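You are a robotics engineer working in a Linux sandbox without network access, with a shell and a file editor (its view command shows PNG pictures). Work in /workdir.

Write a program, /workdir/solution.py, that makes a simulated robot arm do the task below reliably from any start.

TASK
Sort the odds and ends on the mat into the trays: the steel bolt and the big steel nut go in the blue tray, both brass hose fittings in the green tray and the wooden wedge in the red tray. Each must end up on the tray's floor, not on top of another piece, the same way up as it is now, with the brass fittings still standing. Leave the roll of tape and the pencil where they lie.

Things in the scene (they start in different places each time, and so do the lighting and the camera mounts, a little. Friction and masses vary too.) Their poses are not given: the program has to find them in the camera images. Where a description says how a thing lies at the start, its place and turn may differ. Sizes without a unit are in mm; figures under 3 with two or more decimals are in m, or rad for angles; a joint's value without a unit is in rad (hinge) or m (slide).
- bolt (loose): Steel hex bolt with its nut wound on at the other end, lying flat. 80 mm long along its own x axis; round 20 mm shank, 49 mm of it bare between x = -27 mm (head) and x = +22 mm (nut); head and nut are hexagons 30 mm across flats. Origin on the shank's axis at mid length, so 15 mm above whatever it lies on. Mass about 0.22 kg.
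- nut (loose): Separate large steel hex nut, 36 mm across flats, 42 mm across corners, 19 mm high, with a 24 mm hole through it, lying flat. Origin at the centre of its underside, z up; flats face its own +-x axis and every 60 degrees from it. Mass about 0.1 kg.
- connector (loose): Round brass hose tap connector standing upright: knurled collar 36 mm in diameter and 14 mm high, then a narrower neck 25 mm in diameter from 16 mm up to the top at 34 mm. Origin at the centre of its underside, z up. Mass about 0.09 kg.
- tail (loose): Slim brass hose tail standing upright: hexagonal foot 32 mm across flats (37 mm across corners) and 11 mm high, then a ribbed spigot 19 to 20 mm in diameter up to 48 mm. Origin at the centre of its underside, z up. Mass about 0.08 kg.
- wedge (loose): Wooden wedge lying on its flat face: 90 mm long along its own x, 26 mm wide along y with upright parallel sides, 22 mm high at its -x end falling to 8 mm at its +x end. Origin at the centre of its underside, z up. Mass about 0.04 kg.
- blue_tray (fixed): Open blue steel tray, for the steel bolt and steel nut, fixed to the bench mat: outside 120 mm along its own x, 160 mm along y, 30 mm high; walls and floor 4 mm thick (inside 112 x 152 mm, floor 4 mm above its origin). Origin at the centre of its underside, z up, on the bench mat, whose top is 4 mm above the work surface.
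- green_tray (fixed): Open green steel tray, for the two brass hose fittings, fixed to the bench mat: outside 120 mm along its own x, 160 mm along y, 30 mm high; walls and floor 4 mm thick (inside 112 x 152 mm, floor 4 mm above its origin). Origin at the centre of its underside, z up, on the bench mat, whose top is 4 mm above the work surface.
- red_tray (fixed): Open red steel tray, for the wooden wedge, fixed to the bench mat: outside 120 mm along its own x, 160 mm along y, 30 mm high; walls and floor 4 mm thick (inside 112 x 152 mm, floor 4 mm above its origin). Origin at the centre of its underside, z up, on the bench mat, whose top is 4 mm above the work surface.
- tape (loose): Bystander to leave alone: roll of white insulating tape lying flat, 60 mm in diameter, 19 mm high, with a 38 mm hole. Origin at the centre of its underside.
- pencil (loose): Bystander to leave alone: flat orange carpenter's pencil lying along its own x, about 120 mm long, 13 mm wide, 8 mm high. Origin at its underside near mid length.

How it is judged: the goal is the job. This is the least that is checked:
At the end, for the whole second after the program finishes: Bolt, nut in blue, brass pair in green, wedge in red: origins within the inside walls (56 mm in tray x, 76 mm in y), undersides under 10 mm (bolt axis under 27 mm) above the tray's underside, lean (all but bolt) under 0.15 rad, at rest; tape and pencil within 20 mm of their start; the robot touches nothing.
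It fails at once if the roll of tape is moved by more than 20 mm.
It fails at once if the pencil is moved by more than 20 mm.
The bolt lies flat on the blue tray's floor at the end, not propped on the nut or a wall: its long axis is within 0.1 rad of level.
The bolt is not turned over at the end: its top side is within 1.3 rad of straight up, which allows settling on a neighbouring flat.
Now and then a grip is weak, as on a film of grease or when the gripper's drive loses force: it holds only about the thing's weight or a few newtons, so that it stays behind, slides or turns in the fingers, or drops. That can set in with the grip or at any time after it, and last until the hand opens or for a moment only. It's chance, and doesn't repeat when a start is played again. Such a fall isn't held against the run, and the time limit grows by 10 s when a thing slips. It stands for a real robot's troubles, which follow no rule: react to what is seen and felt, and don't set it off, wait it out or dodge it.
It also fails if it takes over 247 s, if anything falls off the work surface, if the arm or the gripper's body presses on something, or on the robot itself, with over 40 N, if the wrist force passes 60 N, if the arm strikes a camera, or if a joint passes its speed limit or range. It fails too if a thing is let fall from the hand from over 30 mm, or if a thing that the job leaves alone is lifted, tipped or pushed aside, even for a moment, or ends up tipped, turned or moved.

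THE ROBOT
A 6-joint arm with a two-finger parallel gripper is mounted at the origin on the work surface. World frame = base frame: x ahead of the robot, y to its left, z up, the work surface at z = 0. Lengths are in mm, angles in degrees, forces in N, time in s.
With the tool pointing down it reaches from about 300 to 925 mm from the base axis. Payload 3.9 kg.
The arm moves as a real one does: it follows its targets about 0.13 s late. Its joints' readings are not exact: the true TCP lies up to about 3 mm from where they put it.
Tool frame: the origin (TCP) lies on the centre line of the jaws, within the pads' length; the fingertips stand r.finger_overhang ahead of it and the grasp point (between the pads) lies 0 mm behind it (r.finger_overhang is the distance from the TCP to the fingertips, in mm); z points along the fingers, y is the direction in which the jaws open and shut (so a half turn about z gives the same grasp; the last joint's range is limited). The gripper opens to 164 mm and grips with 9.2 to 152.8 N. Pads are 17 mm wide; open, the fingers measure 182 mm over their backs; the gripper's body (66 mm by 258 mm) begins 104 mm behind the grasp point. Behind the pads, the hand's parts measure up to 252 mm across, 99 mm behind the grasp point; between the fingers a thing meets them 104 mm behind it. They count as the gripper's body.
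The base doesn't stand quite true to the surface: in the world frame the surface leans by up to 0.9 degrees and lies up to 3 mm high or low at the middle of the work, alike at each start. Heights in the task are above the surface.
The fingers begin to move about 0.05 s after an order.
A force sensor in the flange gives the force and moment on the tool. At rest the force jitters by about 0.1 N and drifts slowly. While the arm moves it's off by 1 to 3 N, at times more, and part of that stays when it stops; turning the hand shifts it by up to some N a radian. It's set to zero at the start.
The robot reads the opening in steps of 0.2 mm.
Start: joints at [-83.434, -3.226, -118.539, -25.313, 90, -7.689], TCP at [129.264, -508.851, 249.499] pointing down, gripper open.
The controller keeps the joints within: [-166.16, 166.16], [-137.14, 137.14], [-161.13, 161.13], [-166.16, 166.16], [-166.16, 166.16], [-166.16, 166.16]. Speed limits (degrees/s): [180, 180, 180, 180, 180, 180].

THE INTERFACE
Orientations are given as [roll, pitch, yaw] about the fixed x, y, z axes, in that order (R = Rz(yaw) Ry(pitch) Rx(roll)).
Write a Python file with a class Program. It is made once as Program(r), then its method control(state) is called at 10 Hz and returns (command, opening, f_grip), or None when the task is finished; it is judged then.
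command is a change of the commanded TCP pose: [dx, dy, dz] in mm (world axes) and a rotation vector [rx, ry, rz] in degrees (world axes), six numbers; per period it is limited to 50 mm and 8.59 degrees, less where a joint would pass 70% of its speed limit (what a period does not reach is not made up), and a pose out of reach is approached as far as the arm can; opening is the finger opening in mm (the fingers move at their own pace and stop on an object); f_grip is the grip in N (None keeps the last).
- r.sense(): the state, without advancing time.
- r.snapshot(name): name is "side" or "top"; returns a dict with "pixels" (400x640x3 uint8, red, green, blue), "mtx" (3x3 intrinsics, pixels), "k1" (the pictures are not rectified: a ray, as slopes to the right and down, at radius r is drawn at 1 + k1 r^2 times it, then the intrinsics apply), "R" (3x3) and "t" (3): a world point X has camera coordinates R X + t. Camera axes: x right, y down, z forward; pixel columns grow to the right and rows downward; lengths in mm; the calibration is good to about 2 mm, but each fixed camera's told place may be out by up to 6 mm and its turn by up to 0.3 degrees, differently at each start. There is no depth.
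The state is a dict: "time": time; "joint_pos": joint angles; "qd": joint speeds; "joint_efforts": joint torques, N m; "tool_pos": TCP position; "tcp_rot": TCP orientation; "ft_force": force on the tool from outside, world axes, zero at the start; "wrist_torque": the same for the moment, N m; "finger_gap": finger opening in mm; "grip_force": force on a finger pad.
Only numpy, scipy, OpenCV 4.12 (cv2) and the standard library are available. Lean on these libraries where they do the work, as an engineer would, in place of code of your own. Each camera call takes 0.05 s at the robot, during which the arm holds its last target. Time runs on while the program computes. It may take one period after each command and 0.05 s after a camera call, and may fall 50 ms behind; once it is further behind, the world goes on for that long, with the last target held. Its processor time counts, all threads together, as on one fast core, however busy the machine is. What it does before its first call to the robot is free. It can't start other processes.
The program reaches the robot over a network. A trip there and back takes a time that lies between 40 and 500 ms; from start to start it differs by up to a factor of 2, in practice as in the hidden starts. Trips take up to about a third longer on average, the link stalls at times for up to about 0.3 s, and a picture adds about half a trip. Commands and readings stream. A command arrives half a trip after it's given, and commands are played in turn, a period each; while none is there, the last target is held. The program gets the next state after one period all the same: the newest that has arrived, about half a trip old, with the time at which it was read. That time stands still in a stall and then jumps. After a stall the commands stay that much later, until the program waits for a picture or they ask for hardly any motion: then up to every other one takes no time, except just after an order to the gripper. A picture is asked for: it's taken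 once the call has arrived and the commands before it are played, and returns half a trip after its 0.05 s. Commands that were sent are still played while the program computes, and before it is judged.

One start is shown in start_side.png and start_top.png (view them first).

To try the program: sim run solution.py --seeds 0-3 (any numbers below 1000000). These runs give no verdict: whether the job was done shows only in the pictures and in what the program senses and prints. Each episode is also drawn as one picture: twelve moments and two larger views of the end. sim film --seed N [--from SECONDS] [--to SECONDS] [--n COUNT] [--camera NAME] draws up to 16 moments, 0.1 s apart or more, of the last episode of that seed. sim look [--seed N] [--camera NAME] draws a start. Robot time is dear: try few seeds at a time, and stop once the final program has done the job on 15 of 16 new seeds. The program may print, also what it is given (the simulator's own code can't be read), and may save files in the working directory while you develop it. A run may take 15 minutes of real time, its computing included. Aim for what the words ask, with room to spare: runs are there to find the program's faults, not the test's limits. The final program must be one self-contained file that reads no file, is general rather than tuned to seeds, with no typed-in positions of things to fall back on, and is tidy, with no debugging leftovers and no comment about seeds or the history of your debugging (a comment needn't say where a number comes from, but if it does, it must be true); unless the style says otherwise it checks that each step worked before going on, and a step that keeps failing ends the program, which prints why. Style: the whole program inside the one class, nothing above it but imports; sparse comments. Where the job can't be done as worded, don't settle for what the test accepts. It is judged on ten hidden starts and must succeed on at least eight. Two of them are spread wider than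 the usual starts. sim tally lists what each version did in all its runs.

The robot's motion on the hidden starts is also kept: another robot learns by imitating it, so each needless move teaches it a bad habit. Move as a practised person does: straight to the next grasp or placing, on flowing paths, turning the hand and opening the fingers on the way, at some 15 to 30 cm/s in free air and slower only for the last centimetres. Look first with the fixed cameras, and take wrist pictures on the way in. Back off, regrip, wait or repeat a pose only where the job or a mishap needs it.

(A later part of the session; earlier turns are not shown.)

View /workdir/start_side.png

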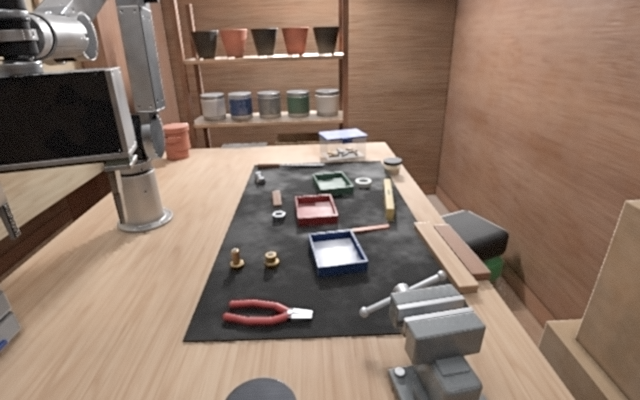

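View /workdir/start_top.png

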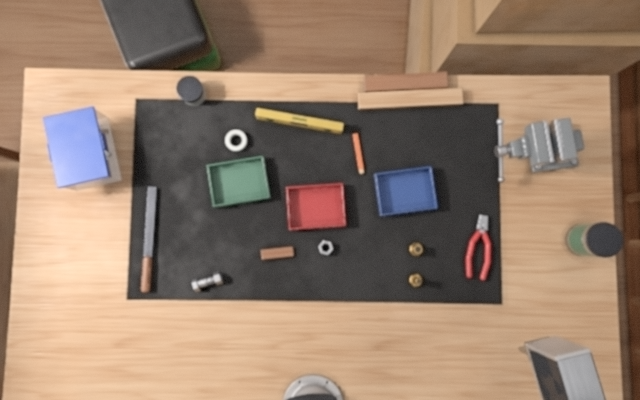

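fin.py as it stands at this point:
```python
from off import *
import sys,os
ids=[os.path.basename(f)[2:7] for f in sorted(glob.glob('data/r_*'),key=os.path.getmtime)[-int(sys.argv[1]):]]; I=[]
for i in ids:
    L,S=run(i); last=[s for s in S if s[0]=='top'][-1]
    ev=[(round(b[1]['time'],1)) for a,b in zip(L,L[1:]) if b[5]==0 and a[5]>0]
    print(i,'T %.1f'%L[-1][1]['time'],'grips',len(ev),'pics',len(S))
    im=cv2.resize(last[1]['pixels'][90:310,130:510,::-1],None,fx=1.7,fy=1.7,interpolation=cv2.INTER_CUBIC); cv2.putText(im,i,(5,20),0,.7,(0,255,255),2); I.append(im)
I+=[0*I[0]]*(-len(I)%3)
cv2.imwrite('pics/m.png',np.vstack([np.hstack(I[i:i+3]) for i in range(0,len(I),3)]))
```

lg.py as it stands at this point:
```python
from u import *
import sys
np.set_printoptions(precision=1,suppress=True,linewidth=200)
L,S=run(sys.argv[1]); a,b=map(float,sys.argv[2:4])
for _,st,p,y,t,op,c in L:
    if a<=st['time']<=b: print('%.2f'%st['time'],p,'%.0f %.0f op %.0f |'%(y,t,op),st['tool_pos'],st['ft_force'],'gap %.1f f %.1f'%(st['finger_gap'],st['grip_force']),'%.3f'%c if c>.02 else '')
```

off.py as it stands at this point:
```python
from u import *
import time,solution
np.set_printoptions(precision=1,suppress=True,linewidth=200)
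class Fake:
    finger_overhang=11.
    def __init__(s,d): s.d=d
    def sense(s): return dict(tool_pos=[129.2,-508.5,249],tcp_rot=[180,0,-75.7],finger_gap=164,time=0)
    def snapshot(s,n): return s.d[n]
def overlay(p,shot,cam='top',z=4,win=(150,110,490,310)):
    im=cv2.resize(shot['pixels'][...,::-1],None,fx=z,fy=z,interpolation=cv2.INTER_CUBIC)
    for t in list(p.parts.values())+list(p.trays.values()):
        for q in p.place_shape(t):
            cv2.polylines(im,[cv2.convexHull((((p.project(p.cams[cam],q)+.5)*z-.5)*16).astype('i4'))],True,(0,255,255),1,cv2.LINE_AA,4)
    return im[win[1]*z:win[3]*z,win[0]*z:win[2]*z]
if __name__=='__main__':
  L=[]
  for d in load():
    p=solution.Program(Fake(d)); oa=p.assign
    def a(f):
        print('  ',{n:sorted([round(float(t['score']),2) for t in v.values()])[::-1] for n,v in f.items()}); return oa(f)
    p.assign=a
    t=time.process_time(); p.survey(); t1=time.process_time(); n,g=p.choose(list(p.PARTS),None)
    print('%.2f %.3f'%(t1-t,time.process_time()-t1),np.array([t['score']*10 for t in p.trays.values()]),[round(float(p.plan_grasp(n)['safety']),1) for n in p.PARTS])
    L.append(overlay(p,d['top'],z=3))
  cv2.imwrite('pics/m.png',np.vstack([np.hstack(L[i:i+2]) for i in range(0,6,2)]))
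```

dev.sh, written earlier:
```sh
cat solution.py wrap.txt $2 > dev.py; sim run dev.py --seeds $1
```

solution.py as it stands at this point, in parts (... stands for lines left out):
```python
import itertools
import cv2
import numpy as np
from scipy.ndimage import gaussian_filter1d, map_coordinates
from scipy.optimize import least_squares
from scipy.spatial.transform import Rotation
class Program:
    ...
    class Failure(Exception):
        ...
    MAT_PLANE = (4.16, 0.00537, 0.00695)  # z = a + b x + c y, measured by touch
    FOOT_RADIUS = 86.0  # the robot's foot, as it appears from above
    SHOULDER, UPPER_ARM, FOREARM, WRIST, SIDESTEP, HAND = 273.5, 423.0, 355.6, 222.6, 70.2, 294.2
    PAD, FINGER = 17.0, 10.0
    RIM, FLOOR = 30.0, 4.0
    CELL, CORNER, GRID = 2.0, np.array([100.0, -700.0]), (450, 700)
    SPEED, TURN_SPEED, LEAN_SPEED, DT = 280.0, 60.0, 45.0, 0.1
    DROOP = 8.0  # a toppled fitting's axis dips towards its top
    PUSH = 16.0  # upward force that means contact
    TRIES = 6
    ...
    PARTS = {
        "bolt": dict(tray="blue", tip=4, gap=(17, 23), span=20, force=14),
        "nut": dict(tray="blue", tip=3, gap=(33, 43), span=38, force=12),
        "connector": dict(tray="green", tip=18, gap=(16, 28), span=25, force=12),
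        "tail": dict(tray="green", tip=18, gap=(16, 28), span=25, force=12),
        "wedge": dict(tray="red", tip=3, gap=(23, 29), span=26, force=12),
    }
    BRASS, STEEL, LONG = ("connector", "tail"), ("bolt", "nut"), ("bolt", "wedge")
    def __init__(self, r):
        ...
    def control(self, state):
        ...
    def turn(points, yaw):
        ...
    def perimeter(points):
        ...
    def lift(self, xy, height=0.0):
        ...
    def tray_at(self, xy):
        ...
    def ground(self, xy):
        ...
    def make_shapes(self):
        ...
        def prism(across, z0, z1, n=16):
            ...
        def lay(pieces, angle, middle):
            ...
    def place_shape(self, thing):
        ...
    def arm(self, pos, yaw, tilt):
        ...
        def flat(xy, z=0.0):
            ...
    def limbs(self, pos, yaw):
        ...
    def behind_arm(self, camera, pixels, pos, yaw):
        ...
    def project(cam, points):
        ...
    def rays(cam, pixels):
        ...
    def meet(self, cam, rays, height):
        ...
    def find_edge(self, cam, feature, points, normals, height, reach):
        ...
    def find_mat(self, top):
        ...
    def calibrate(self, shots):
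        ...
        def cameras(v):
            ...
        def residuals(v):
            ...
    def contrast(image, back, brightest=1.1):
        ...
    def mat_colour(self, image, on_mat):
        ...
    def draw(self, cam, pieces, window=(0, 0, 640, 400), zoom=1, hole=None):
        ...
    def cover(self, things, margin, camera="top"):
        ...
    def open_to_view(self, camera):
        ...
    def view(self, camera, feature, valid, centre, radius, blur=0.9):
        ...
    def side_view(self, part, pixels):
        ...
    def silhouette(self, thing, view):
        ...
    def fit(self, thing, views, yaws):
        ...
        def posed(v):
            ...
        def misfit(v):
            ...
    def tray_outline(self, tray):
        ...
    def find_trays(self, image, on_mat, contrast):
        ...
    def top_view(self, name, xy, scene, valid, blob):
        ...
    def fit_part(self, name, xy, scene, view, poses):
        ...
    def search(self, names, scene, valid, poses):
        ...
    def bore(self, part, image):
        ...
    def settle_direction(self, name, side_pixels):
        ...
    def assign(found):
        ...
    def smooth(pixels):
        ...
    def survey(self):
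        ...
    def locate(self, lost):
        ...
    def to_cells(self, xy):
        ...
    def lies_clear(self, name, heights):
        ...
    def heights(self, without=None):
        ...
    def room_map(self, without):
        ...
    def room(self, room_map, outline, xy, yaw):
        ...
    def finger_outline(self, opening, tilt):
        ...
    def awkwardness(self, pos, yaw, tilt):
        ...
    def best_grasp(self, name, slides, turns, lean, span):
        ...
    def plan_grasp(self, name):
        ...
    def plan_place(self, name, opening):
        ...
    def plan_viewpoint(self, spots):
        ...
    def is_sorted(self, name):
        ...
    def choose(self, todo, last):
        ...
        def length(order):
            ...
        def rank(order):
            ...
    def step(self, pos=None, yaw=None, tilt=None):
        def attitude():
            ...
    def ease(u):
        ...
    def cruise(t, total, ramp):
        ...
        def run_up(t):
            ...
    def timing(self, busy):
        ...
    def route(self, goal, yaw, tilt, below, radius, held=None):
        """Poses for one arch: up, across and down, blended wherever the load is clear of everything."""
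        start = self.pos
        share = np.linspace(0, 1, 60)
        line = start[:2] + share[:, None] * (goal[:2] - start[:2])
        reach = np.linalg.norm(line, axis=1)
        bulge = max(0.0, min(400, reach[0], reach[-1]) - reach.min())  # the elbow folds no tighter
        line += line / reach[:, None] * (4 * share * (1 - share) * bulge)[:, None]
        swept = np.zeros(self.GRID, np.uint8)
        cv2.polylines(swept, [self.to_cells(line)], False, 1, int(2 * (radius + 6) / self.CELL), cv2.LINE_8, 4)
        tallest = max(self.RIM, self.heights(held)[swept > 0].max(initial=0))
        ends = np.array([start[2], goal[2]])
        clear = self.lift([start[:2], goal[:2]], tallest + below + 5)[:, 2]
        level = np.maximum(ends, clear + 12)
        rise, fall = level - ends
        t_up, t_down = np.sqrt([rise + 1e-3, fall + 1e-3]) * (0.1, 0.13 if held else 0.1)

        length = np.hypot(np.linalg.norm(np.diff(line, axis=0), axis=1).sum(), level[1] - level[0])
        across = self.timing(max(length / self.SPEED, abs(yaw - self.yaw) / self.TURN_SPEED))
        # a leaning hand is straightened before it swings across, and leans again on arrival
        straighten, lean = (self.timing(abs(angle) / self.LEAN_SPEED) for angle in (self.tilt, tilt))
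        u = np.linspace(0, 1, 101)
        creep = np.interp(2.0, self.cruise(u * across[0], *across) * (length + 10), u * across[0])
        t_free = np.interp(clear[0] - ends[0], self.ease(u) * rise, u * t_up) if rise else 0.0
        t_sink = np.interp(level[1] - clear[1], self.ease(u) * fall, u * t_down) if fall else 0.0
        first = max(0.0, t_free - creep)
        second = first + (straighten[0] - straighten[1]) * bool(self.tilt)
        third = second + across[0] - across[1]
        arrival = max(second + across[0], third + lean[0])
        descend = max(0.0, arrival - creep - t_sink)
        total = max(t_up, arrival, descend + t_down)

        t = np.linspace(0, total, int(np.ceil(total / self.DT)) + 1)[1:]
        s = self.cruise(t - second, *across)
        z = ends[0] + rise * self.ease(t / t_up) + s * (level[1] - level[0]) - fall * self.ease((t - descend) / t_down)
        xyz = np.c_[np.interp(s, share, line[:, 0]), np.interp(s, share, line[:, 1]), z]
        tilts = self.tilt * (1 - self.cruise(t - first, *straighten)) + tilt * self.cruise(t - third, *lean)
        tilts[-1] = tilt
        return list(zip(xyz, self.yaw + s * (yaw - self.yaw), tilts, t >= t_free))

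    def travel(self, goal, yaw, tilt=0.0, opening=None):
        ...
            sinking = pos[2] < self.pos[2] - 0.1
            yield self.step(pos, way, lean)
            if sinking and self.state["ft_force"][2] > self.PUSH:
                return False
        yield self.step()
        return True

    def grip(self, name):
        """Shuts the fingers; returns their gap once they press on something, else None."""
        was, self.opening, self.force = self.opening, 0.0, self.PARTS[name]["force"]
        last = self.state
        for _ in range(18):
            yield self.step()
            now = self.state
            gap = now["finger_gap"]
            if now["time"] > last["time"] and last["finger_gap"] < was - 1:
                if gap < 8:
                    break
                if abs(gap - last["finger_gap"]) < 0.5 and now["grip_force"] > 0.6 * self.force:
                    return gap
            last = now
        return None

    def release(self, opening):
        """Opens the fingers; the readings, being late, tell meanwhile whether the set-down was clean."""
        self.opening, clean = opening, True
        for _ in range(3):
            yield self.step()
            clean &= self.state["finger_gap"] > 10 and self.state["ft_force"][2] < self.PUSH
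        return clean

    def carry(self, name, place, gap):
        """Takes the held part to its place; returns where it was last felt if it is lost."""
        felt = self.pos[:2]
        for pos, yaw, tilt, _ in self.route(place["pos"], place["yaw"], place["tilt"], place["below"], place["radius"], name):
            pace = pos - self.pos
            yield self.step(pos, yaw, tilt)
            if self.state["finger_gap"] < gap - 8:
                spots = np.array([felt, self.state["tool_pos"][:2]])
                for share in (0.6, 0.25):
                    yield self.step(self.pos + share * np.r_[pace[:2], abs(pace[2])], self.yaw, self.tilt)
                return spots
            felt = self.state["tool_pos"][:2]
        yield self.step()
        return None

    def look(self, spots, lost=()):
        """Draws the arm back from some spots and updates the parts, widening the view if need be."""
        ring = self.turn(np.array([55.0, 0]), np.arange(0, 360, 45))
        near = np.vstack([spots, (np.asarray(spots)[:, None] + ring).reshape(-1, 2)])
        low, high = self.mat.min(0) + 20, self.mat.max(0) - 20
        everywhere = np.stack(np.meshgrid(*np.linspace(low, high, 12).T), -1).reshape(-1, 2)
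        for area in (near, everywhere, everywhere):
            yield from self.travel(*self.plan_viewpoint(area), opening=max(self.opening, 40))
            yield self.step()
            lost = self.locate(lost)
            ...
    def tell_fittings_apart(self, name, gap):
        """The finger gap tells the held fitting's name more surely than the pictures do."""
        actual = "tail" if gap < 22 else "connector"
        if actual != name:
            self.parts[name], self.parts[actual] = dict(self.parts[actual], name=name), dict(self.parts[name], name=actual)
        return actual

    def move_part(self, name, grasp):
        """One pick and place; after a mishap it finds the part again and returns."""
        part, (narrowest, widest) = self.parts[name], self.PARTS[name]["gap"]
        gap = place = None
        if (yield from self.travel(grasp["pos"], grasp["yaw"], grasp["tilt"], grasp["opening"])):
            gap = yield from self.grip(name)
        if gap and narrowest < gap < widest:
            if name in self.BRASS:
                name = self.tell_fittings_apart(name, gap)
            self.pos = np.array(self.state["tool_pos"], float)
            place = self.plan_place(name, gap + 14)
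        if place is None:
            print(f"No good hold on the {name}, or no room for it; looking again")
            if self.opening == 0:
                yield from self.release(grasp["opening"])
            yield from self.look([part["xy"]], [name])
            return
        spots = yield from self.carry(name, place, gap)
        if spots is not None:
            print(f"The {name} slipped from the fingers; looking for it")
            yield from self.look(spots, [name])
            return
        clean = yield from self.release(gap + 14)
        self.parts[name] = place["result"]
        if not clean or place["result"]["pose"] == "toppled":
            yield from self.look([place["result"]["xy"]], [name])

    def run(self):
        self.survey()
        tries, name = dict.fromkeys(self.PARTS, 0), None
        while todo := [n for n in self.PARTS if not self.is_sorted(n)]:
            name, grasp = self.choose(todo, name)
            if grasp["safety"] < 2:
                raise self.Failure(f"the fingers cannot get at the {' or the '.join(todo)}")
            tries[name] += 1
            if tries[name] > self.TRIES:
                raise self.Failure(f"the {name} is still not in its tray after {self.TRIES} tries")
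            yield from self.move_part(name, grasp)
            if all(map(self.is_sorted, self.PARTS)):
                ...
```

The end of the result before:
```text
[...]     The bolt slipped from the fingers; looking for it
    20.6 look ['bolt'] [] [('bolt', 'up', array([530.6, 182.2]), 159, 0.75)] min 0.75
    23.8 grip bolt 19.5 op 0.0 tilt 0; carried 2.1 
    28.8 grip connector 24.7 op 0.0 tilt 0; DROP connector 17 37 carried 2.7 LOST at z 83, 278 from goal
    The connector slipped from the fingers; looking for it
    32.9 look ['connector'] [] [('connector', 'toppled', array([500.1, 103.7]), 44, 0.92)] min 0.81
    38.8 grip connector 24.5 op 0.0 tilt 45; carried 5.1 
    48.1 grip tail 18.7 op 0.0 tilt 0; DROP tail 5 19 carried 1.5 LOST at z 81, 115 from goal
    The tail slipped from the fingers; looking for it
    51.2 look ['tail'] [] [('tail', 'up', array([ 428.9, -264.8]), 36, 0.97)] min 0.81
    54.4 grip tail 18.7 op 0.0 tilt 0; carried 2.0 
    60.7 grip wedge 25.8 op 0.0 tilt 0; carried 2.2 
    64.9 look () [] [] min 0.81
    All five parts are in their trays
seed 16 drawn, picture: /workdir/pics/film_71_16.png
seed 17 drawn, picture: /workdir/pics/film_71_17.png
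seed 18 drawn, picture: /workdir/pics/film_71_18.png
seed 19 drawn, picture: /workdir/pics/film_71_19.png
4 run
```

```bash
cd /workdir; python3 - <<'E'
s=open('solution.py').read()
def sub(a,b):
    global s
    assert s.count(a)==1,a
    s=s.replace(a,b)
def between(a,b,new):
    global s
    i=s.index(a); j=s.index(b,i) if b else len(s); s=s[:i]+new+s[j:]
sub("* (0.1, 0.13 if held else 0.1)","* ((0.12, 0.13) if held else 0.1)")
between("    def grip(","    def release(",'''    def grip(self, name):
        """Shuts the fingers; returns their gap once they have stopped on something, else None."""
        was, self.opening, self.force = self.opening, 0.0, self.PARTS[name]["force"]
        last, seen_open, steady = self.state, False, 0
        for _ in range(20):
            yield self.step()
            now, gap = self.state, self.state["finger_gap"]
            seen_open |= last["finger_gap"] > was - 4
            if seen_open and now["time"] > last["time"] and gap < was - 4:
                if gap < 8:
                    break
                steady = steady + 1 if abs(gap - last["finger_gap"]) < 0.5 else 0
                if steady >= (3 if self.grip_is_weak() else 1):
                    return gap
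            last = now
        return None

    def grip_is_weak(self):
        return self.state["grip_force"] < 0.7 * self.force

''')
between("    def carry(","    def look(",'''    def carry(self, name, place, gap):
        """Takes the held part to its place; returns how that went and where the part was last felt."""
        start, felt = self.pos, self.pos[:2]
        for pos, yaw, tilt, _ in self.route(place["pos"], place["yaw"], place["tilt"], place["below"], place["radius"], name):
            if self.grip_is_weak() and np.linalg.norm(self.pos - start) < 12.5:
                for back in self.pos + self.ease(np.linspace(0.25, 1, 4))[:, None] * (start - self.pos):
                    yield self.step(back, self.yaw, self.tilt)
                return "weak", [felt]
            pace = pos - self.pos
            yield self.step(pos, yaw, tilt)
            if self.state["finger_gap"] < gap - 8:
                spots = [felt, self.state["tool_pos"][:2]]
                for share in (0.6, 0.25):
                    yield self.step(self.pos + share * np.r_[pace[:2], abs(pace[2])], self.yaw, self.tilt)
                return "lost", spots
            felt = self.state["tool_pos"][:2]
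        yield self.step()
        return "placed", [self.pos[:2]]

''')
between("    def move_part(","    def run(",'''    def move_part(self, name, grasp):
        """One pick and place; after a mishap it finds the part again and returns."""
        narrowest, widest = self.PARTS[name]["gap"]
        spots = [self.parts[name]["xy"]]
        arrived = yield from self.travel(grasp["pos"], grasp["yaw"], grasp["tilt"], grasp["opening"])
        for _ in range(3 if arrived else 0):
            gap = yield from self.grip(name)
            if gap is None or not narrowest < gap < widest:
                print(f"The fingers did not close on the {name} as expected")
                yield from self.release(grasp["opening"])
                break
            if name in self.BRASS:
                name = self.tell_fittings_apart(name, gap)
            self.pos = np.array(self.state["tool_pos"], float)
            place = self.plan_place(name, gap + 14)
            if place is None:
                yield from self.release(grasp["opening"])
                yield from self.travel(self.pos + (0, 0, 60), self.yaw, self.tilt)
                raise self.Failure(f"there is no room to set the {name} down")
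            outcome, spots = yield from self.carry(name, place, gap)
            if outcome == "lost":
                print(f"The {name} slipped from the fingers")
                break
            if outcome == "placed":
                clean = yield from self.release(gap + 14)
                self.parts[name] = place["result"]
                if clean and place["result"]["pose"] == "up":
                    return
                break
            print(f"The grip on the {name} is weak; gripping again")
            yield from self.release(grasp["opening"])
        yield from self.look(spots, [name])

''')
open('solution.py','w').write(s)
w=open('wrap.txt').read()
w=w.replace("'' if r is None else 'LOST at z %.0f, %.0f from goal' % (s.state['tool_pos'][2], np.linalg.norm(r[1] - p['pos'][:2])))","'' if r[0] == 'placed' else r[0] + ' at z %.0f, %.0f from goal' % (s.state['tool_pos'][2], np.linalg.norm(r[1][-1] - p['pos'][:2])))")
open('wrap.txt','w').write(w)
E
sed -i 's/rng.integers(5, max(6, N - 13))/rng.integers(max(5, N - 17), max(6, N - 11))/' drop.txt; sh dev.sh 20-23 drop.txt | grep -v drawn;  python3 fin.py 4; cp pics/m.png pics/m2.png; sh dev.sh 24-27 topple.txt | grep -v drawn; python3 fin.py 4
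```

View /workdir/pics/m2.png

View /workdir/pics/m.png

```text
seed 20: ran (62.06 s, 0.86 s of it while the program computed)
  peaks (forces smoothed over 0.04 s; joint_speed as a share of its limit): {'wrist_N': 7.41, 'joint_speed': 0.35}
  printed:
    id a7941
    4.8 grip nut 36.0 op 0.0 tilt 0; DROP nut 14 28 carried 2.4 lost at z 70, 118 from goal
    The nut slipped from the fingers
    8.3 look ['nut'] [] [('nut', 'up', array([ 564.9, -144.1]), 5, 0.85)] min 0.82
    11.5 grip nut 36.0 op 0.0 tilt 0; carried 2.2 
    17.3 grip tail 18.7 op 0.0 tilt 0; DROP tail 6 23 carried 1.6 lost at z 82, 200 from goal
    The tail slipped from the fingers
    20.5 look ['tail'] [] [('tail', 'up', array([ 440.5, -101. ]), 12, 0.97)] min 0.79
    23.8 grip tail 18.7 op 0.0 tilt 0; carried 2.4 
    29.7 grip wedge 25.8 op 0.0 tilt 0; DROP wedge 18 30 carried 2.8 lost at z 78, 34 from goal
    The wedge slipped from the fingers
    33.6 look ['wedge'] [] [('wedge', 'up', array([465.2,  74.6]), 297, 0.8)] min 0.78
    37.6 grip bolt 19.5 op 0.0 tilt 0; DROP bolt 19 32 carried 2.9 lost at z 71, 99 from goal
    The bolt slipped from the fingers
    42.1 look ['bolt'] [] [('bolt', 'up', array([612.1, 143.1]), 55, 0.82)] min 0.78
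    45.8 grip bolt 19.5 op 0.0 tilt 0; carried 2.0 
    51.4 grip connector 24.7 op 0.0 tilt 0; DROP connector 21 34 carried 3.2 lost at z 99, 15 from goal
    The connector slipped from the fingers
    55.9 look ['connector'] ['connector', 'tail'] [('connector', 'up', array([443.7,  26.3]), -7, 0.78)] min 0.78
    58.7 look ['connector', 'tail'] ['connector', 'tail'] [('connector', 'up', array([443.7,  26.3]), -7, 0.78), ('tail', 'up', array([ 589.2, -285.5]), 7, 0.94)] min 0.78
    59.8 look ['connector', 'tail'] ['connector', 'tail'] [('connector', 'up', array([443.7,  26.3]), -7, 0.78), ('tail', 'up', array([ 589.2, -285.5]), 7, 0.94)] min 0.78
    Stopped: cannot find the connector and the tail in a pose that can be grasped
seed 21: ran (60.63 s, 0.74 s of it while the program computed)
  peaks (forces smoothed over 0.04 s; joint_speed as a share of its limit): {'wrist_N': 7.34, 'joint_speed': 0.42}
  printed:
    id 91375
    5.0 grip connector 24.7 op 0.0 tilt 0; DROP connector 10 25 carried 2.0 lost at z 84, 142 from goal
    The connector slipped from the fingers
    8.0 look ['connector'] [] [('connector', 'up', array([ 520.2, -138.9]), 11, 0.95)] min 0.64
    11.2 grip connector 24.7 op 0.0 tilt 0; carried 2.3 
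    16.6 grip tail 18.7 op 0.0 tilt 0; DROP tail 5 20 carried 1.5 lost at z 85, 122 from goal
    The tail slipped from the fingers
    19.6 look ['tail'] [] [('tail', 'up', array([522.5, 152.2]), 16, 0.94)] min 0.71
    22.5 grip tail 18.7 op 0.0 tilt 0; carried 2.1 
    28.0 grip wedge 25.8 op 0.0 tilt 0; carried 2.9 
    33.9 grip nut 36.0 op 0.0 tilt 0; DROP nut 23 40 carried 3.3 lost at z 67, 198 from goal
    The nut slipped from the fingers
    38.6 look ['nut'] [] [('nut', 'up', array([ 507.6, -102.5]), 24, 0.85)] min 0.80
    42.1 grip nut 36.0 op 0.0 tilt 0; carried 2.5 
    47.5 grip bolt 19.5 op 0.0 tilt 0; DROP bolt 7 23 carried 1.7 lost at z 68, 154 from goal
    The bolt slipped from the fingers
    50.8 look ['bolt'] [] [('bolt', 'up', array([ 542.9, -226.2]), 119, 0.74)] min 0.74
    54.0 grip bolt 19.5 op 0.0 tilt 0; carried 2.4 
    58.5 look () [] [] min 0.82
    All five parts are in their trays
seed 22: stopped at 11.69 s: the force at the wrist passed 60 N (11.69 s, 0.38 s of it while the program computed)
  peaks (forces smoothed over 0.04 s; joint_speed as a share of its limit): {'wrist_N': 66.32, 'joint_speed': 0.36}
  printed:
    id 3e1e6
    4.4 grip wedge 25.8 op 0.0 tilt 0; DROP wedge 21 38 carried 3.3 lost at z 89, 140 from goal
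    The wedge slipped from the fingers
    8.4 look ['wedge'] [] [('wedge', 'up', array([484.5,  97.3]), 296, 0.84)] min 0.65
seed 23: ran (56.46 s, 0.78 s of it while the program computed)
  peaks (forces smoothed over 0.04 s; joint_speed as a share of its limit): {'wrist_N': 7.14, 'joint_speed': 0.32}
  printed:
    id a521b
    4.1 grip wedge 25.8 op 0.0 tilt 0; DROP wedge 7 20 carried 1.6 lost at z 66, 77 from goal
    The wedge slipped from the fingers
    7.0 look ['wedge'] [] [('wedge', 'up', array([ 369.6, -367.2]), 273, 0.98)] min 0.77
    10.7 grip wedge 25.8 op 0.0 tilt 0; carried 2.0 
    15.8 grip nut 35.8 op 0.0 tilt 0; DROP nut 7 21 carried 1.6 lost at z 68, 111 from goal
    The nut slipped from the fingers
    18.9 look ['nut'] [] [('nut', 'up', array([455.5, -55. ]), 50, 0.84)] min 0.77
    21.7 grip nut 36.0 op 0.0 tilt 0; carried 1.2 lost at z 67, 178 from goal
    The nut slipped from the fingers
    24.3 look ['nut'] [] [('nut', 'up', array([456.1, -69.9]), -5, 0.86)] min 0.77
    27.1 grip nut 36.0 op 0.0 tilt 0; carried 2.2 
    32.1 grip bolt 19.5 op 0.0 tilt 0; carried 2.9 
    38.3 grip connector 24.7 op 0.0 tilt 0; DROP connector 9 25 carried 1.8 lost at z 85, 90 from goal
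    The connector slipped from the fingers
    41.5 look ['connector'] [] [('connector', 'up', array([549.8, 197.4]), 35, 0.96)] min 0.80
    44.2 grip connector 24.7 op 0.0 tilt 0; carried 2.0 
    49.9 grip tail 18.7 op 0.0 tilt 0; carried 2.8 
    54.5 look () [] [] min 0.80
    All five parts are in their trays
4 run
3e1e6 T 11.5 grips 1 pics 4
91375 T 58.5 grips 9 pics 7
a521b T 54.5 grips 9 pics 8
a7941 T 59.8 grips 8 pics 10
seed 24: ran (47.67 s, 0.75 s of it while the program computed)
  peaks (forces smoothed over 0.04 s; joint_speed as a share of its limit): {'wrist_N': 5.29, 'joint_speed': 0.46}
  printed:
    id c904b
    6.2 grip connector 24.5 op 0.0 tilt 35; TOPPLED connector 24.520999999999997 [353.4  49.6] 262 None
    15.3 grip tail 18.7 op 0.0 tilt 35; TOPPLED tail 18.662 [690.  283.9] 164 green
    22.1 look ['connector', 'tail'] [] [('connector', 'toppled', array([350.3,  39.1]), 266, 0.87), ('tail', 'toppled', array([681.9, 290.2]), 171, 0.83)] min 0.83
    26.3 grip tail 18.4 op 0.0 tilt -35; carried 4.7 
    37.2 grip connector 25.2 op 0.0 tilt 45; carried 5.2 
    45.7 look () [] [] min 0.84
    All five parts are in their trays
seed 25: ran (68.04 s, 1.02 s of it while the program computed)
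  peaks (forces smoothed over 0.04 s; joint_speed as a share of its limit): {'wrist_N': 6.87, 'joint_speed': 0.39}
  printed:
    id 27223
    5.8 grip connector 24.5 op 0.0 tilt 35; TOPPLED connector 24.520999999999997 [ 470.  -138.9] 268 None
    16.1 grip tail 18.7 op 0.0 tilt 35; TOPPLED tail 18.662 [675.3 208.1] 154 green
    22.9 look ['connector', 'tail'] [] [('connector', 'toppled', array([ 469.8, -149. ]), 274, 0.87), ('tail', 'toppled', array([669.9, 207.2]), 152, 0.82)] min 0.82
    27.0 grip tail 18.7 op 0.0 tilt -35; carried 4.1 
    36.2 grip connector 24.7 op 0.0 tilt 0; carried 1.7 
    39.9 look ['connector'] [] [('connector', 'toppled', array([ 429.5, -147.5]), 647, 0.87)] min 0.84
    45.5 grip connector 25.0 op 0.0 tilt 0; carried 5.0 
    52.6 look ['connector'] [] [('connector', 'toppled', array([ 423.2, -160.1]), 35, 0.91)] min 0.85
    56.8 grip connector 24.5 op 0.0 tilt -45; carried 5.6 
    66.0 look () [] [] min 0.83
    All five parts are in their trays
seed 26: ran (60.16 s, 0.9 s of it while the program computed)
  peaks (forces smoothed over 0.04 s; joint_speed as a share of its limit): {'wrist_N': 6.27, 'joint_speed': 0.47}
  printed:
    id 9217c
    6.8 grip connector 24.7 op 0.0 tilt -35; TOPPLED connector 24.738 [ 571.  -440.4] 39 green
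    17.5 grip tail 18.7 op 0.0 tilt -35; TOPPLED tail 18.662 [446.7 274.8] 311 None
    24.1 look ['connector', 'tail'] [] [('connector', 'toppled', array([ 577.2, -431. ]), 390, 0.94), ('tail', 'toppled', array([454.8, 266.9]), 313, 0.87)] min 0.87
    29.0 grip tail 18.4 op 0.0 tilt 45; carried 6.3 
    39.6 grip connector 26.0 op 0.0 tilt 0; carried 2.1 
    43.5 look ['connector'] [] [('connector', 'toppled', array([ 443.5, -331. ]), 16, 0.87)] min 0.85
    48.2 grip connector 25.2 op 0.0 tilt 45; carried 6.1 
    58.0 look () [] [] min 0.84
    All five parts are in their trays
seed 27: ran (54.87 s, 0.66 s of it while the program computed)
  peaks (forces smoothed over 0.04 s; joint_speed as a share of its limit): {'wrist_N': 5.74, 'joint_speed': 0.5}
  printed:
    id eae54
    6.8 grip connector 24.5 op 0.0 tilt -35; TOPPLED connector 24.520999999999997 [591.1 375.5] 251 green
    17.7 grip tail 18.7 op 0.0 tilt -35; TOPPLED tail 18.662 [ 377.5 -329.6] 53 None
    24.3 look ['connector', 'tail'] [] [('connector', 'toppled', array([589.3, 367.3]), 255, 0.88), ('tail', 'toppled', array([ 378.8, -317.4]), 59, 0.89)] min 0.82
    31.5 grip connector 24.5 op 0.0 tilt -45; carried 4.2 
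    42.7 grip tail 18.4 op 0.0 tilt 45; carried 6.8 
    52.7 look () [] [] min 0.77
    All five parts are in their trays
4 run
c904b T 45.7 grips 4 pics 5
eae54 T 52.7 grips 4 pics 5
9217c T 58.0 grips 5 pics 7
27223 T 66.0 grips 6 pics 9
```

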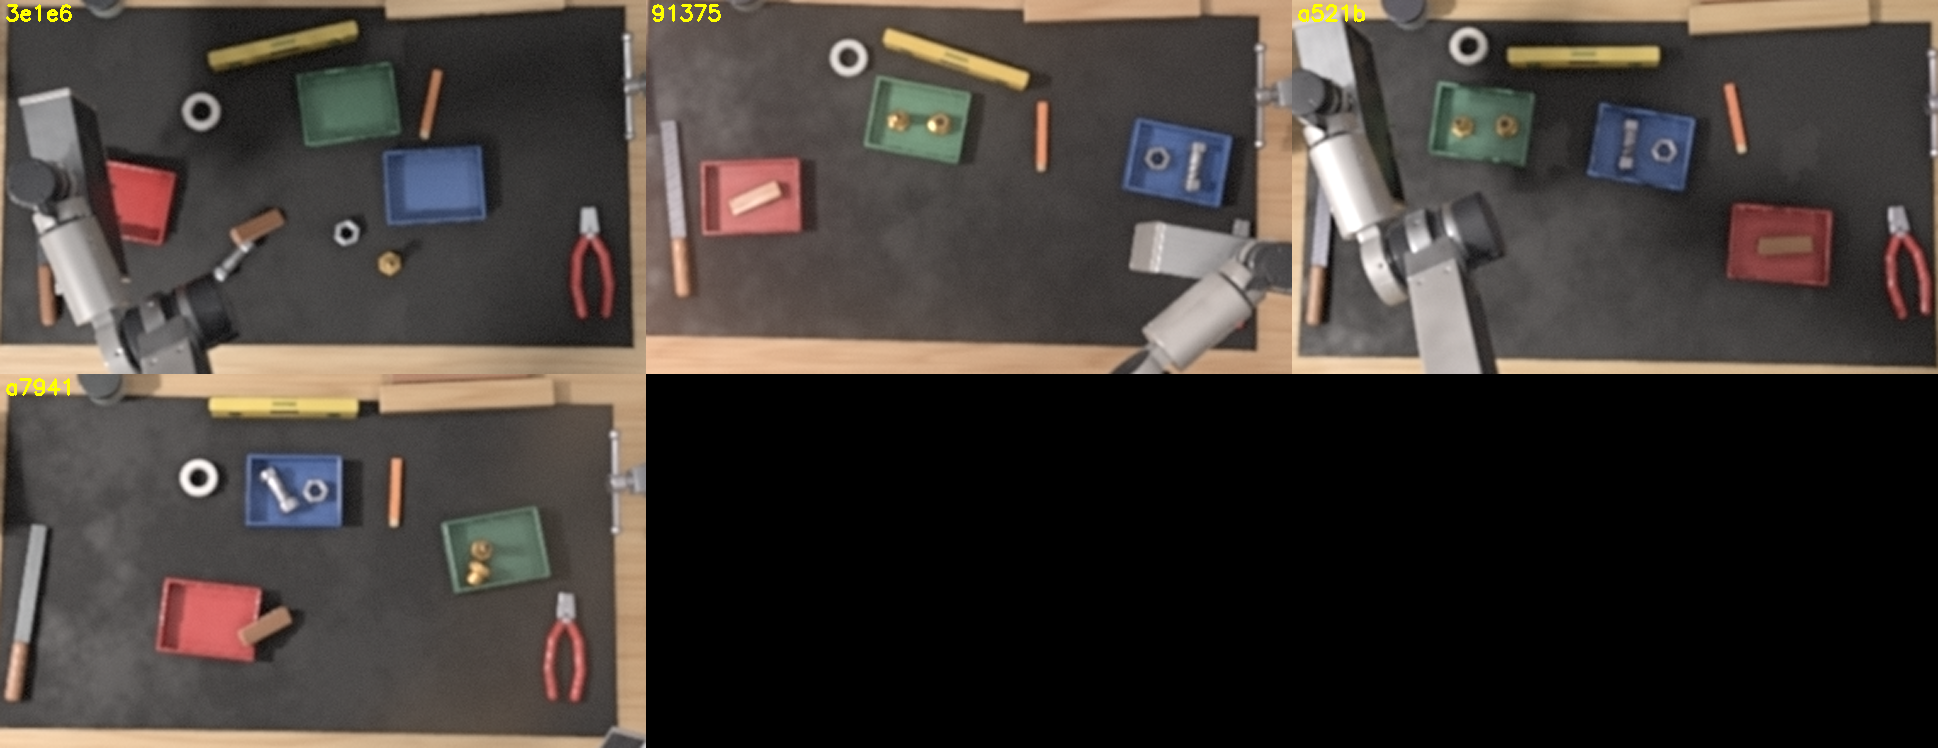

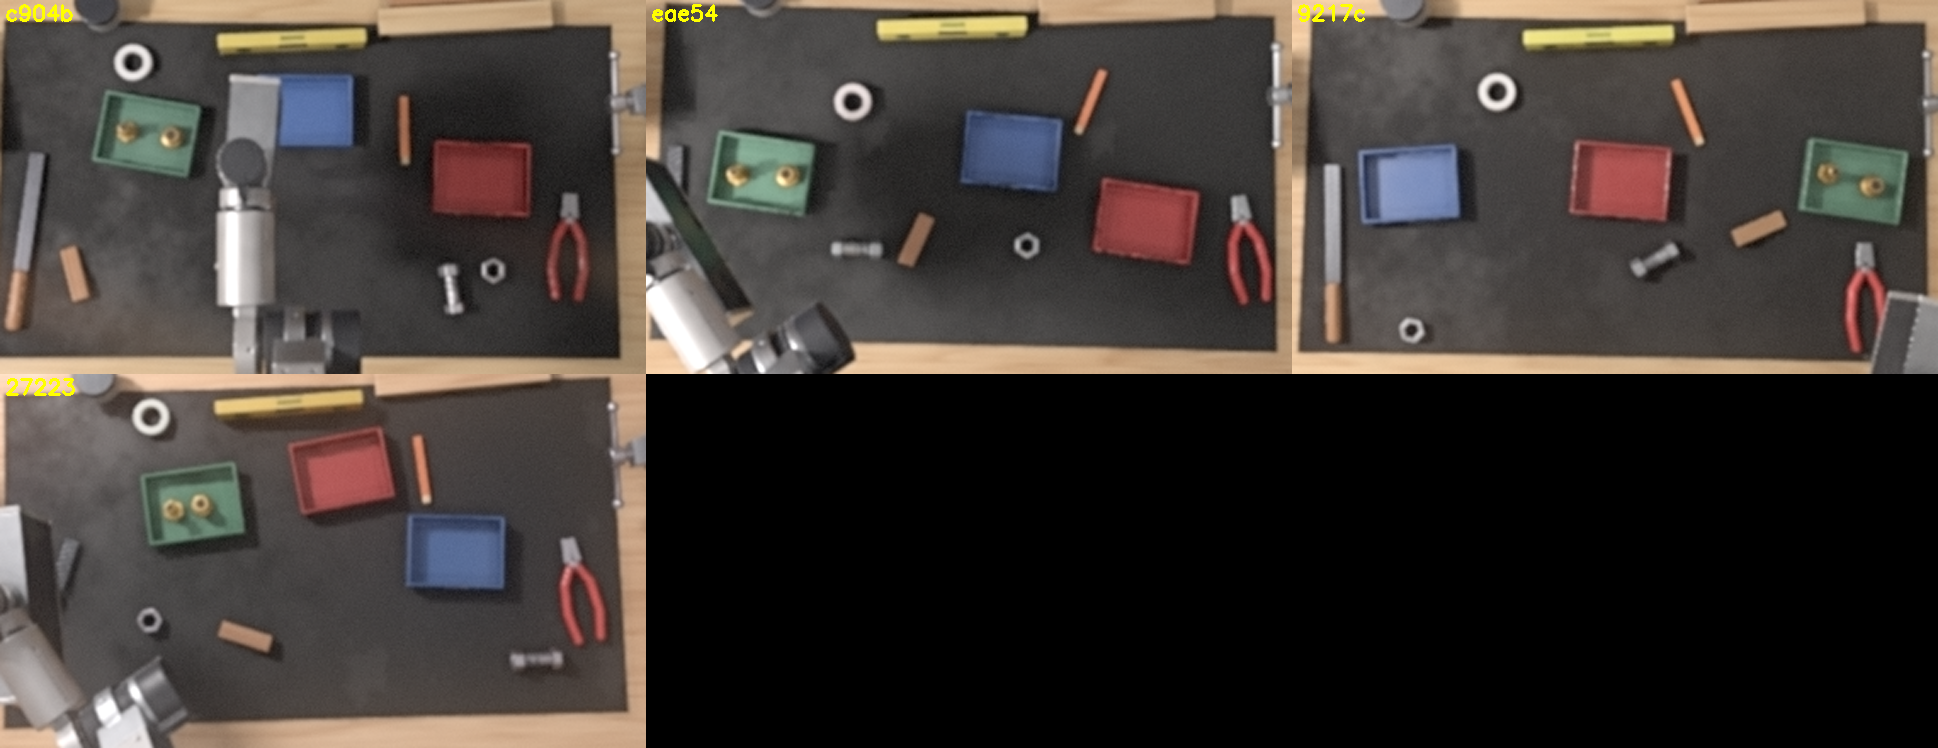

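```bash
cd /workdir; python3 lg.py 3e1e6 10.9 12 | cut -c1-120; cat > t2.py <<'E'
from off import *
import copy
R=[]
for i,k,lost,foc in (('3e1e6',2,['wedge'],'wedge'),('a7941',4,['wedge'],'wedge'),('a7941',7,['connector'],'tail'),('a7941',9,['connector'],'tail')):
    L,S=run(i); print([s[0] for s in S]); f=Fake({'top':S[0][1],'side':S[1][1]}); p=solution.Program(f); p.survey()
    f.d={'top':S[k][1],'side':S[k+1][1] if k+1<len(S) and S[k+1][0]=='side' else S[1][1]}; p.parts=copy.deepcopy(S[k][2]); st=S[k][3]; p.pos=st['tool_pos']; p.yaw=st['tcp_rot'][2]
    t=time.process_time(); print(p.locate(lost),round(time.process_time()-t,2),{n:(t['pose'],t['xy'],round(t['yaw']),round(float(t['score']),2)) for n,t in p.parts.items()})
    g=p.plan_grasp(lost[0]); print(g)
    u=p.project(p.cams['top'],p.lift(p.parts[foc]['xy'],10)).astype(int); w=(u[0]-32,u[1]-32,u[0]+32,u[1]+32); im=overlay(p,f.d['top'],'top',8,w).copy()
    for q in p.project(p.cams['top'],p.lift(p.turn(p.finger_outline(g['opening'],g['tilt']),g['yaw'])+g['pos'][:2],20)): cv2.circle(im,tuple(((q-w[:2]+.5)*8).astype(int)),2,(255,0,255),-1)
    R.append(im)
cv2.imwrite('pics/m.png',np.hstack(R))
E
python3 t2.py
```

View /workdir/pics/m.png

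```text
10.99 [488.6  90.   49.7] -64 0 op 50 | [500.7 178.   81.9] [-0.1  0.1 -0.8] gap 49.9 f 0.0 
11.09 [488.4  89.2  37.8] -64 0 op 50 | [497.2 152.8  77.1] [-0.2  0.3 -0.6] gap 49.9 f 0.0 
11.18 [488.4  89.2  27.9] -64 0 op 50 | [494.2 131.8  73. ] [-0.5 -0.5 -0.3] gap 49.9 f 0.0 
11.29 [488.4  89.2  22.4] -64 0 op 50 | [491.6 112.   68.9] [-0.2 -1.4  1.2] gap 49.9 f 0.1 
11.39 [488.4  89.2  21.4] -64 0 op 50 | [490.2  99.6  63. ] [ 0.3 -1.5  0.9] gap 49.9 f 0.0 
11.49 [488.4  89.2  21.4] -64 0 op 50 | [489.2  92.8  53.9] [ 0.6 -1.3  0.8] gap 49.9 f 0.0 
['top', 'side', 'top', 'side']
[] 0.11 {'bolt': ('up', array([435., 135.]), 148, 0.65), 'nut': ('up', array([475.5, -54.4]), 22, 0.83), 'connector': ('up', array([398.8, 352.6]), -4, 0.97), 'tail': ('up', array([ 424.2, -125.5]), 33, 0.96), 'wedge': ('up', array([484.5,  97.3]), 296, 0.84)}
{'pos': array([488.4,  89.2,  21.4]), 'yaw': np.float64(-64.1461054593965), 'tilt': 0, 'opening': 50, 'safety': np.float32(12.0), 'cost': np.float64(-14.324275809272885)}
['top', 'side', 'top', 'top', 'top', 'side', 'top', 'top', 'top', 'top']
[] 0.1 {'bolt': ('up', array([324.7, 390. ]), 81, 0.83), 'nut': ('up', array([699.7,  -8.3]), 5, 0.79), 'connector': ('up', array([443.7,  26.3]), -7, 0.78), 'tail': ('up', array([ 589.2, -285.5]), 7, 0.94), 'wedge': ('up', array([465.2,  74.6]), 297, 0.8)}
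{'pos': array([465.6,  73.7,  21.2]), 'yaw': np.float64(-63.07438180017948), 'tilt': 0, 'opening': 44, 'safety': np.float32(0.0), 'cost': np.float64(0.9832374717977062)}
['top', 'side', 'top', 'top', 'top', 'side', 'top', 'top', 'top', 'top']
['connector', 'tail'] 0.09 {'bolt': ('up', array([699.3,  55.7]), 34, 0.94), 'nut': ('up', array([699.7,  -8.1]), 2, 0.79), 'connector': ('up', array([443.7,  26.3]), -7, 0.78), 'tail': ('up', array([ 589.2, -285.5]), 7, 0.94), 'wedge': ('up', array([465.7,  72.2]), 300, 0.8)}
{'pos': array([443.7,  26.3,  35.7]), 'yaw': np.float64(-135.40966022998367), 'tilt': 0, 'opening': 49, 'safety': np.float32(12.0), 'cost': np.float64(-16.000000286102296)}
['top', 'side', 'top', 'top', 'top', 'side', 'top', 'top', 'top', 'top']
['connector', 'tail'] 0.09 {'bolt': ('up', array([699.3,  55.7]), 35, 0.94), 'nut': ('up', array([699.6,  -8.1]), 2, 0.79), 'connector': ('up', array([443.7,  26.3]), -7, 0.78), 'tail': ('up', array([ 589.2, -285.5]), 7, 0.94), 'wedge': ('up', array([465.6,  72.2]), 301, 0.8)}
{'pos': array([443.7,  26.3,  35.7]), 'yaw': np.float64(-135.42122751407825), 'tilt': 0, 'opening': 49, 'safety': np.float32(12.0), 'cost': np.float64(-16.000000286102296)}
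```

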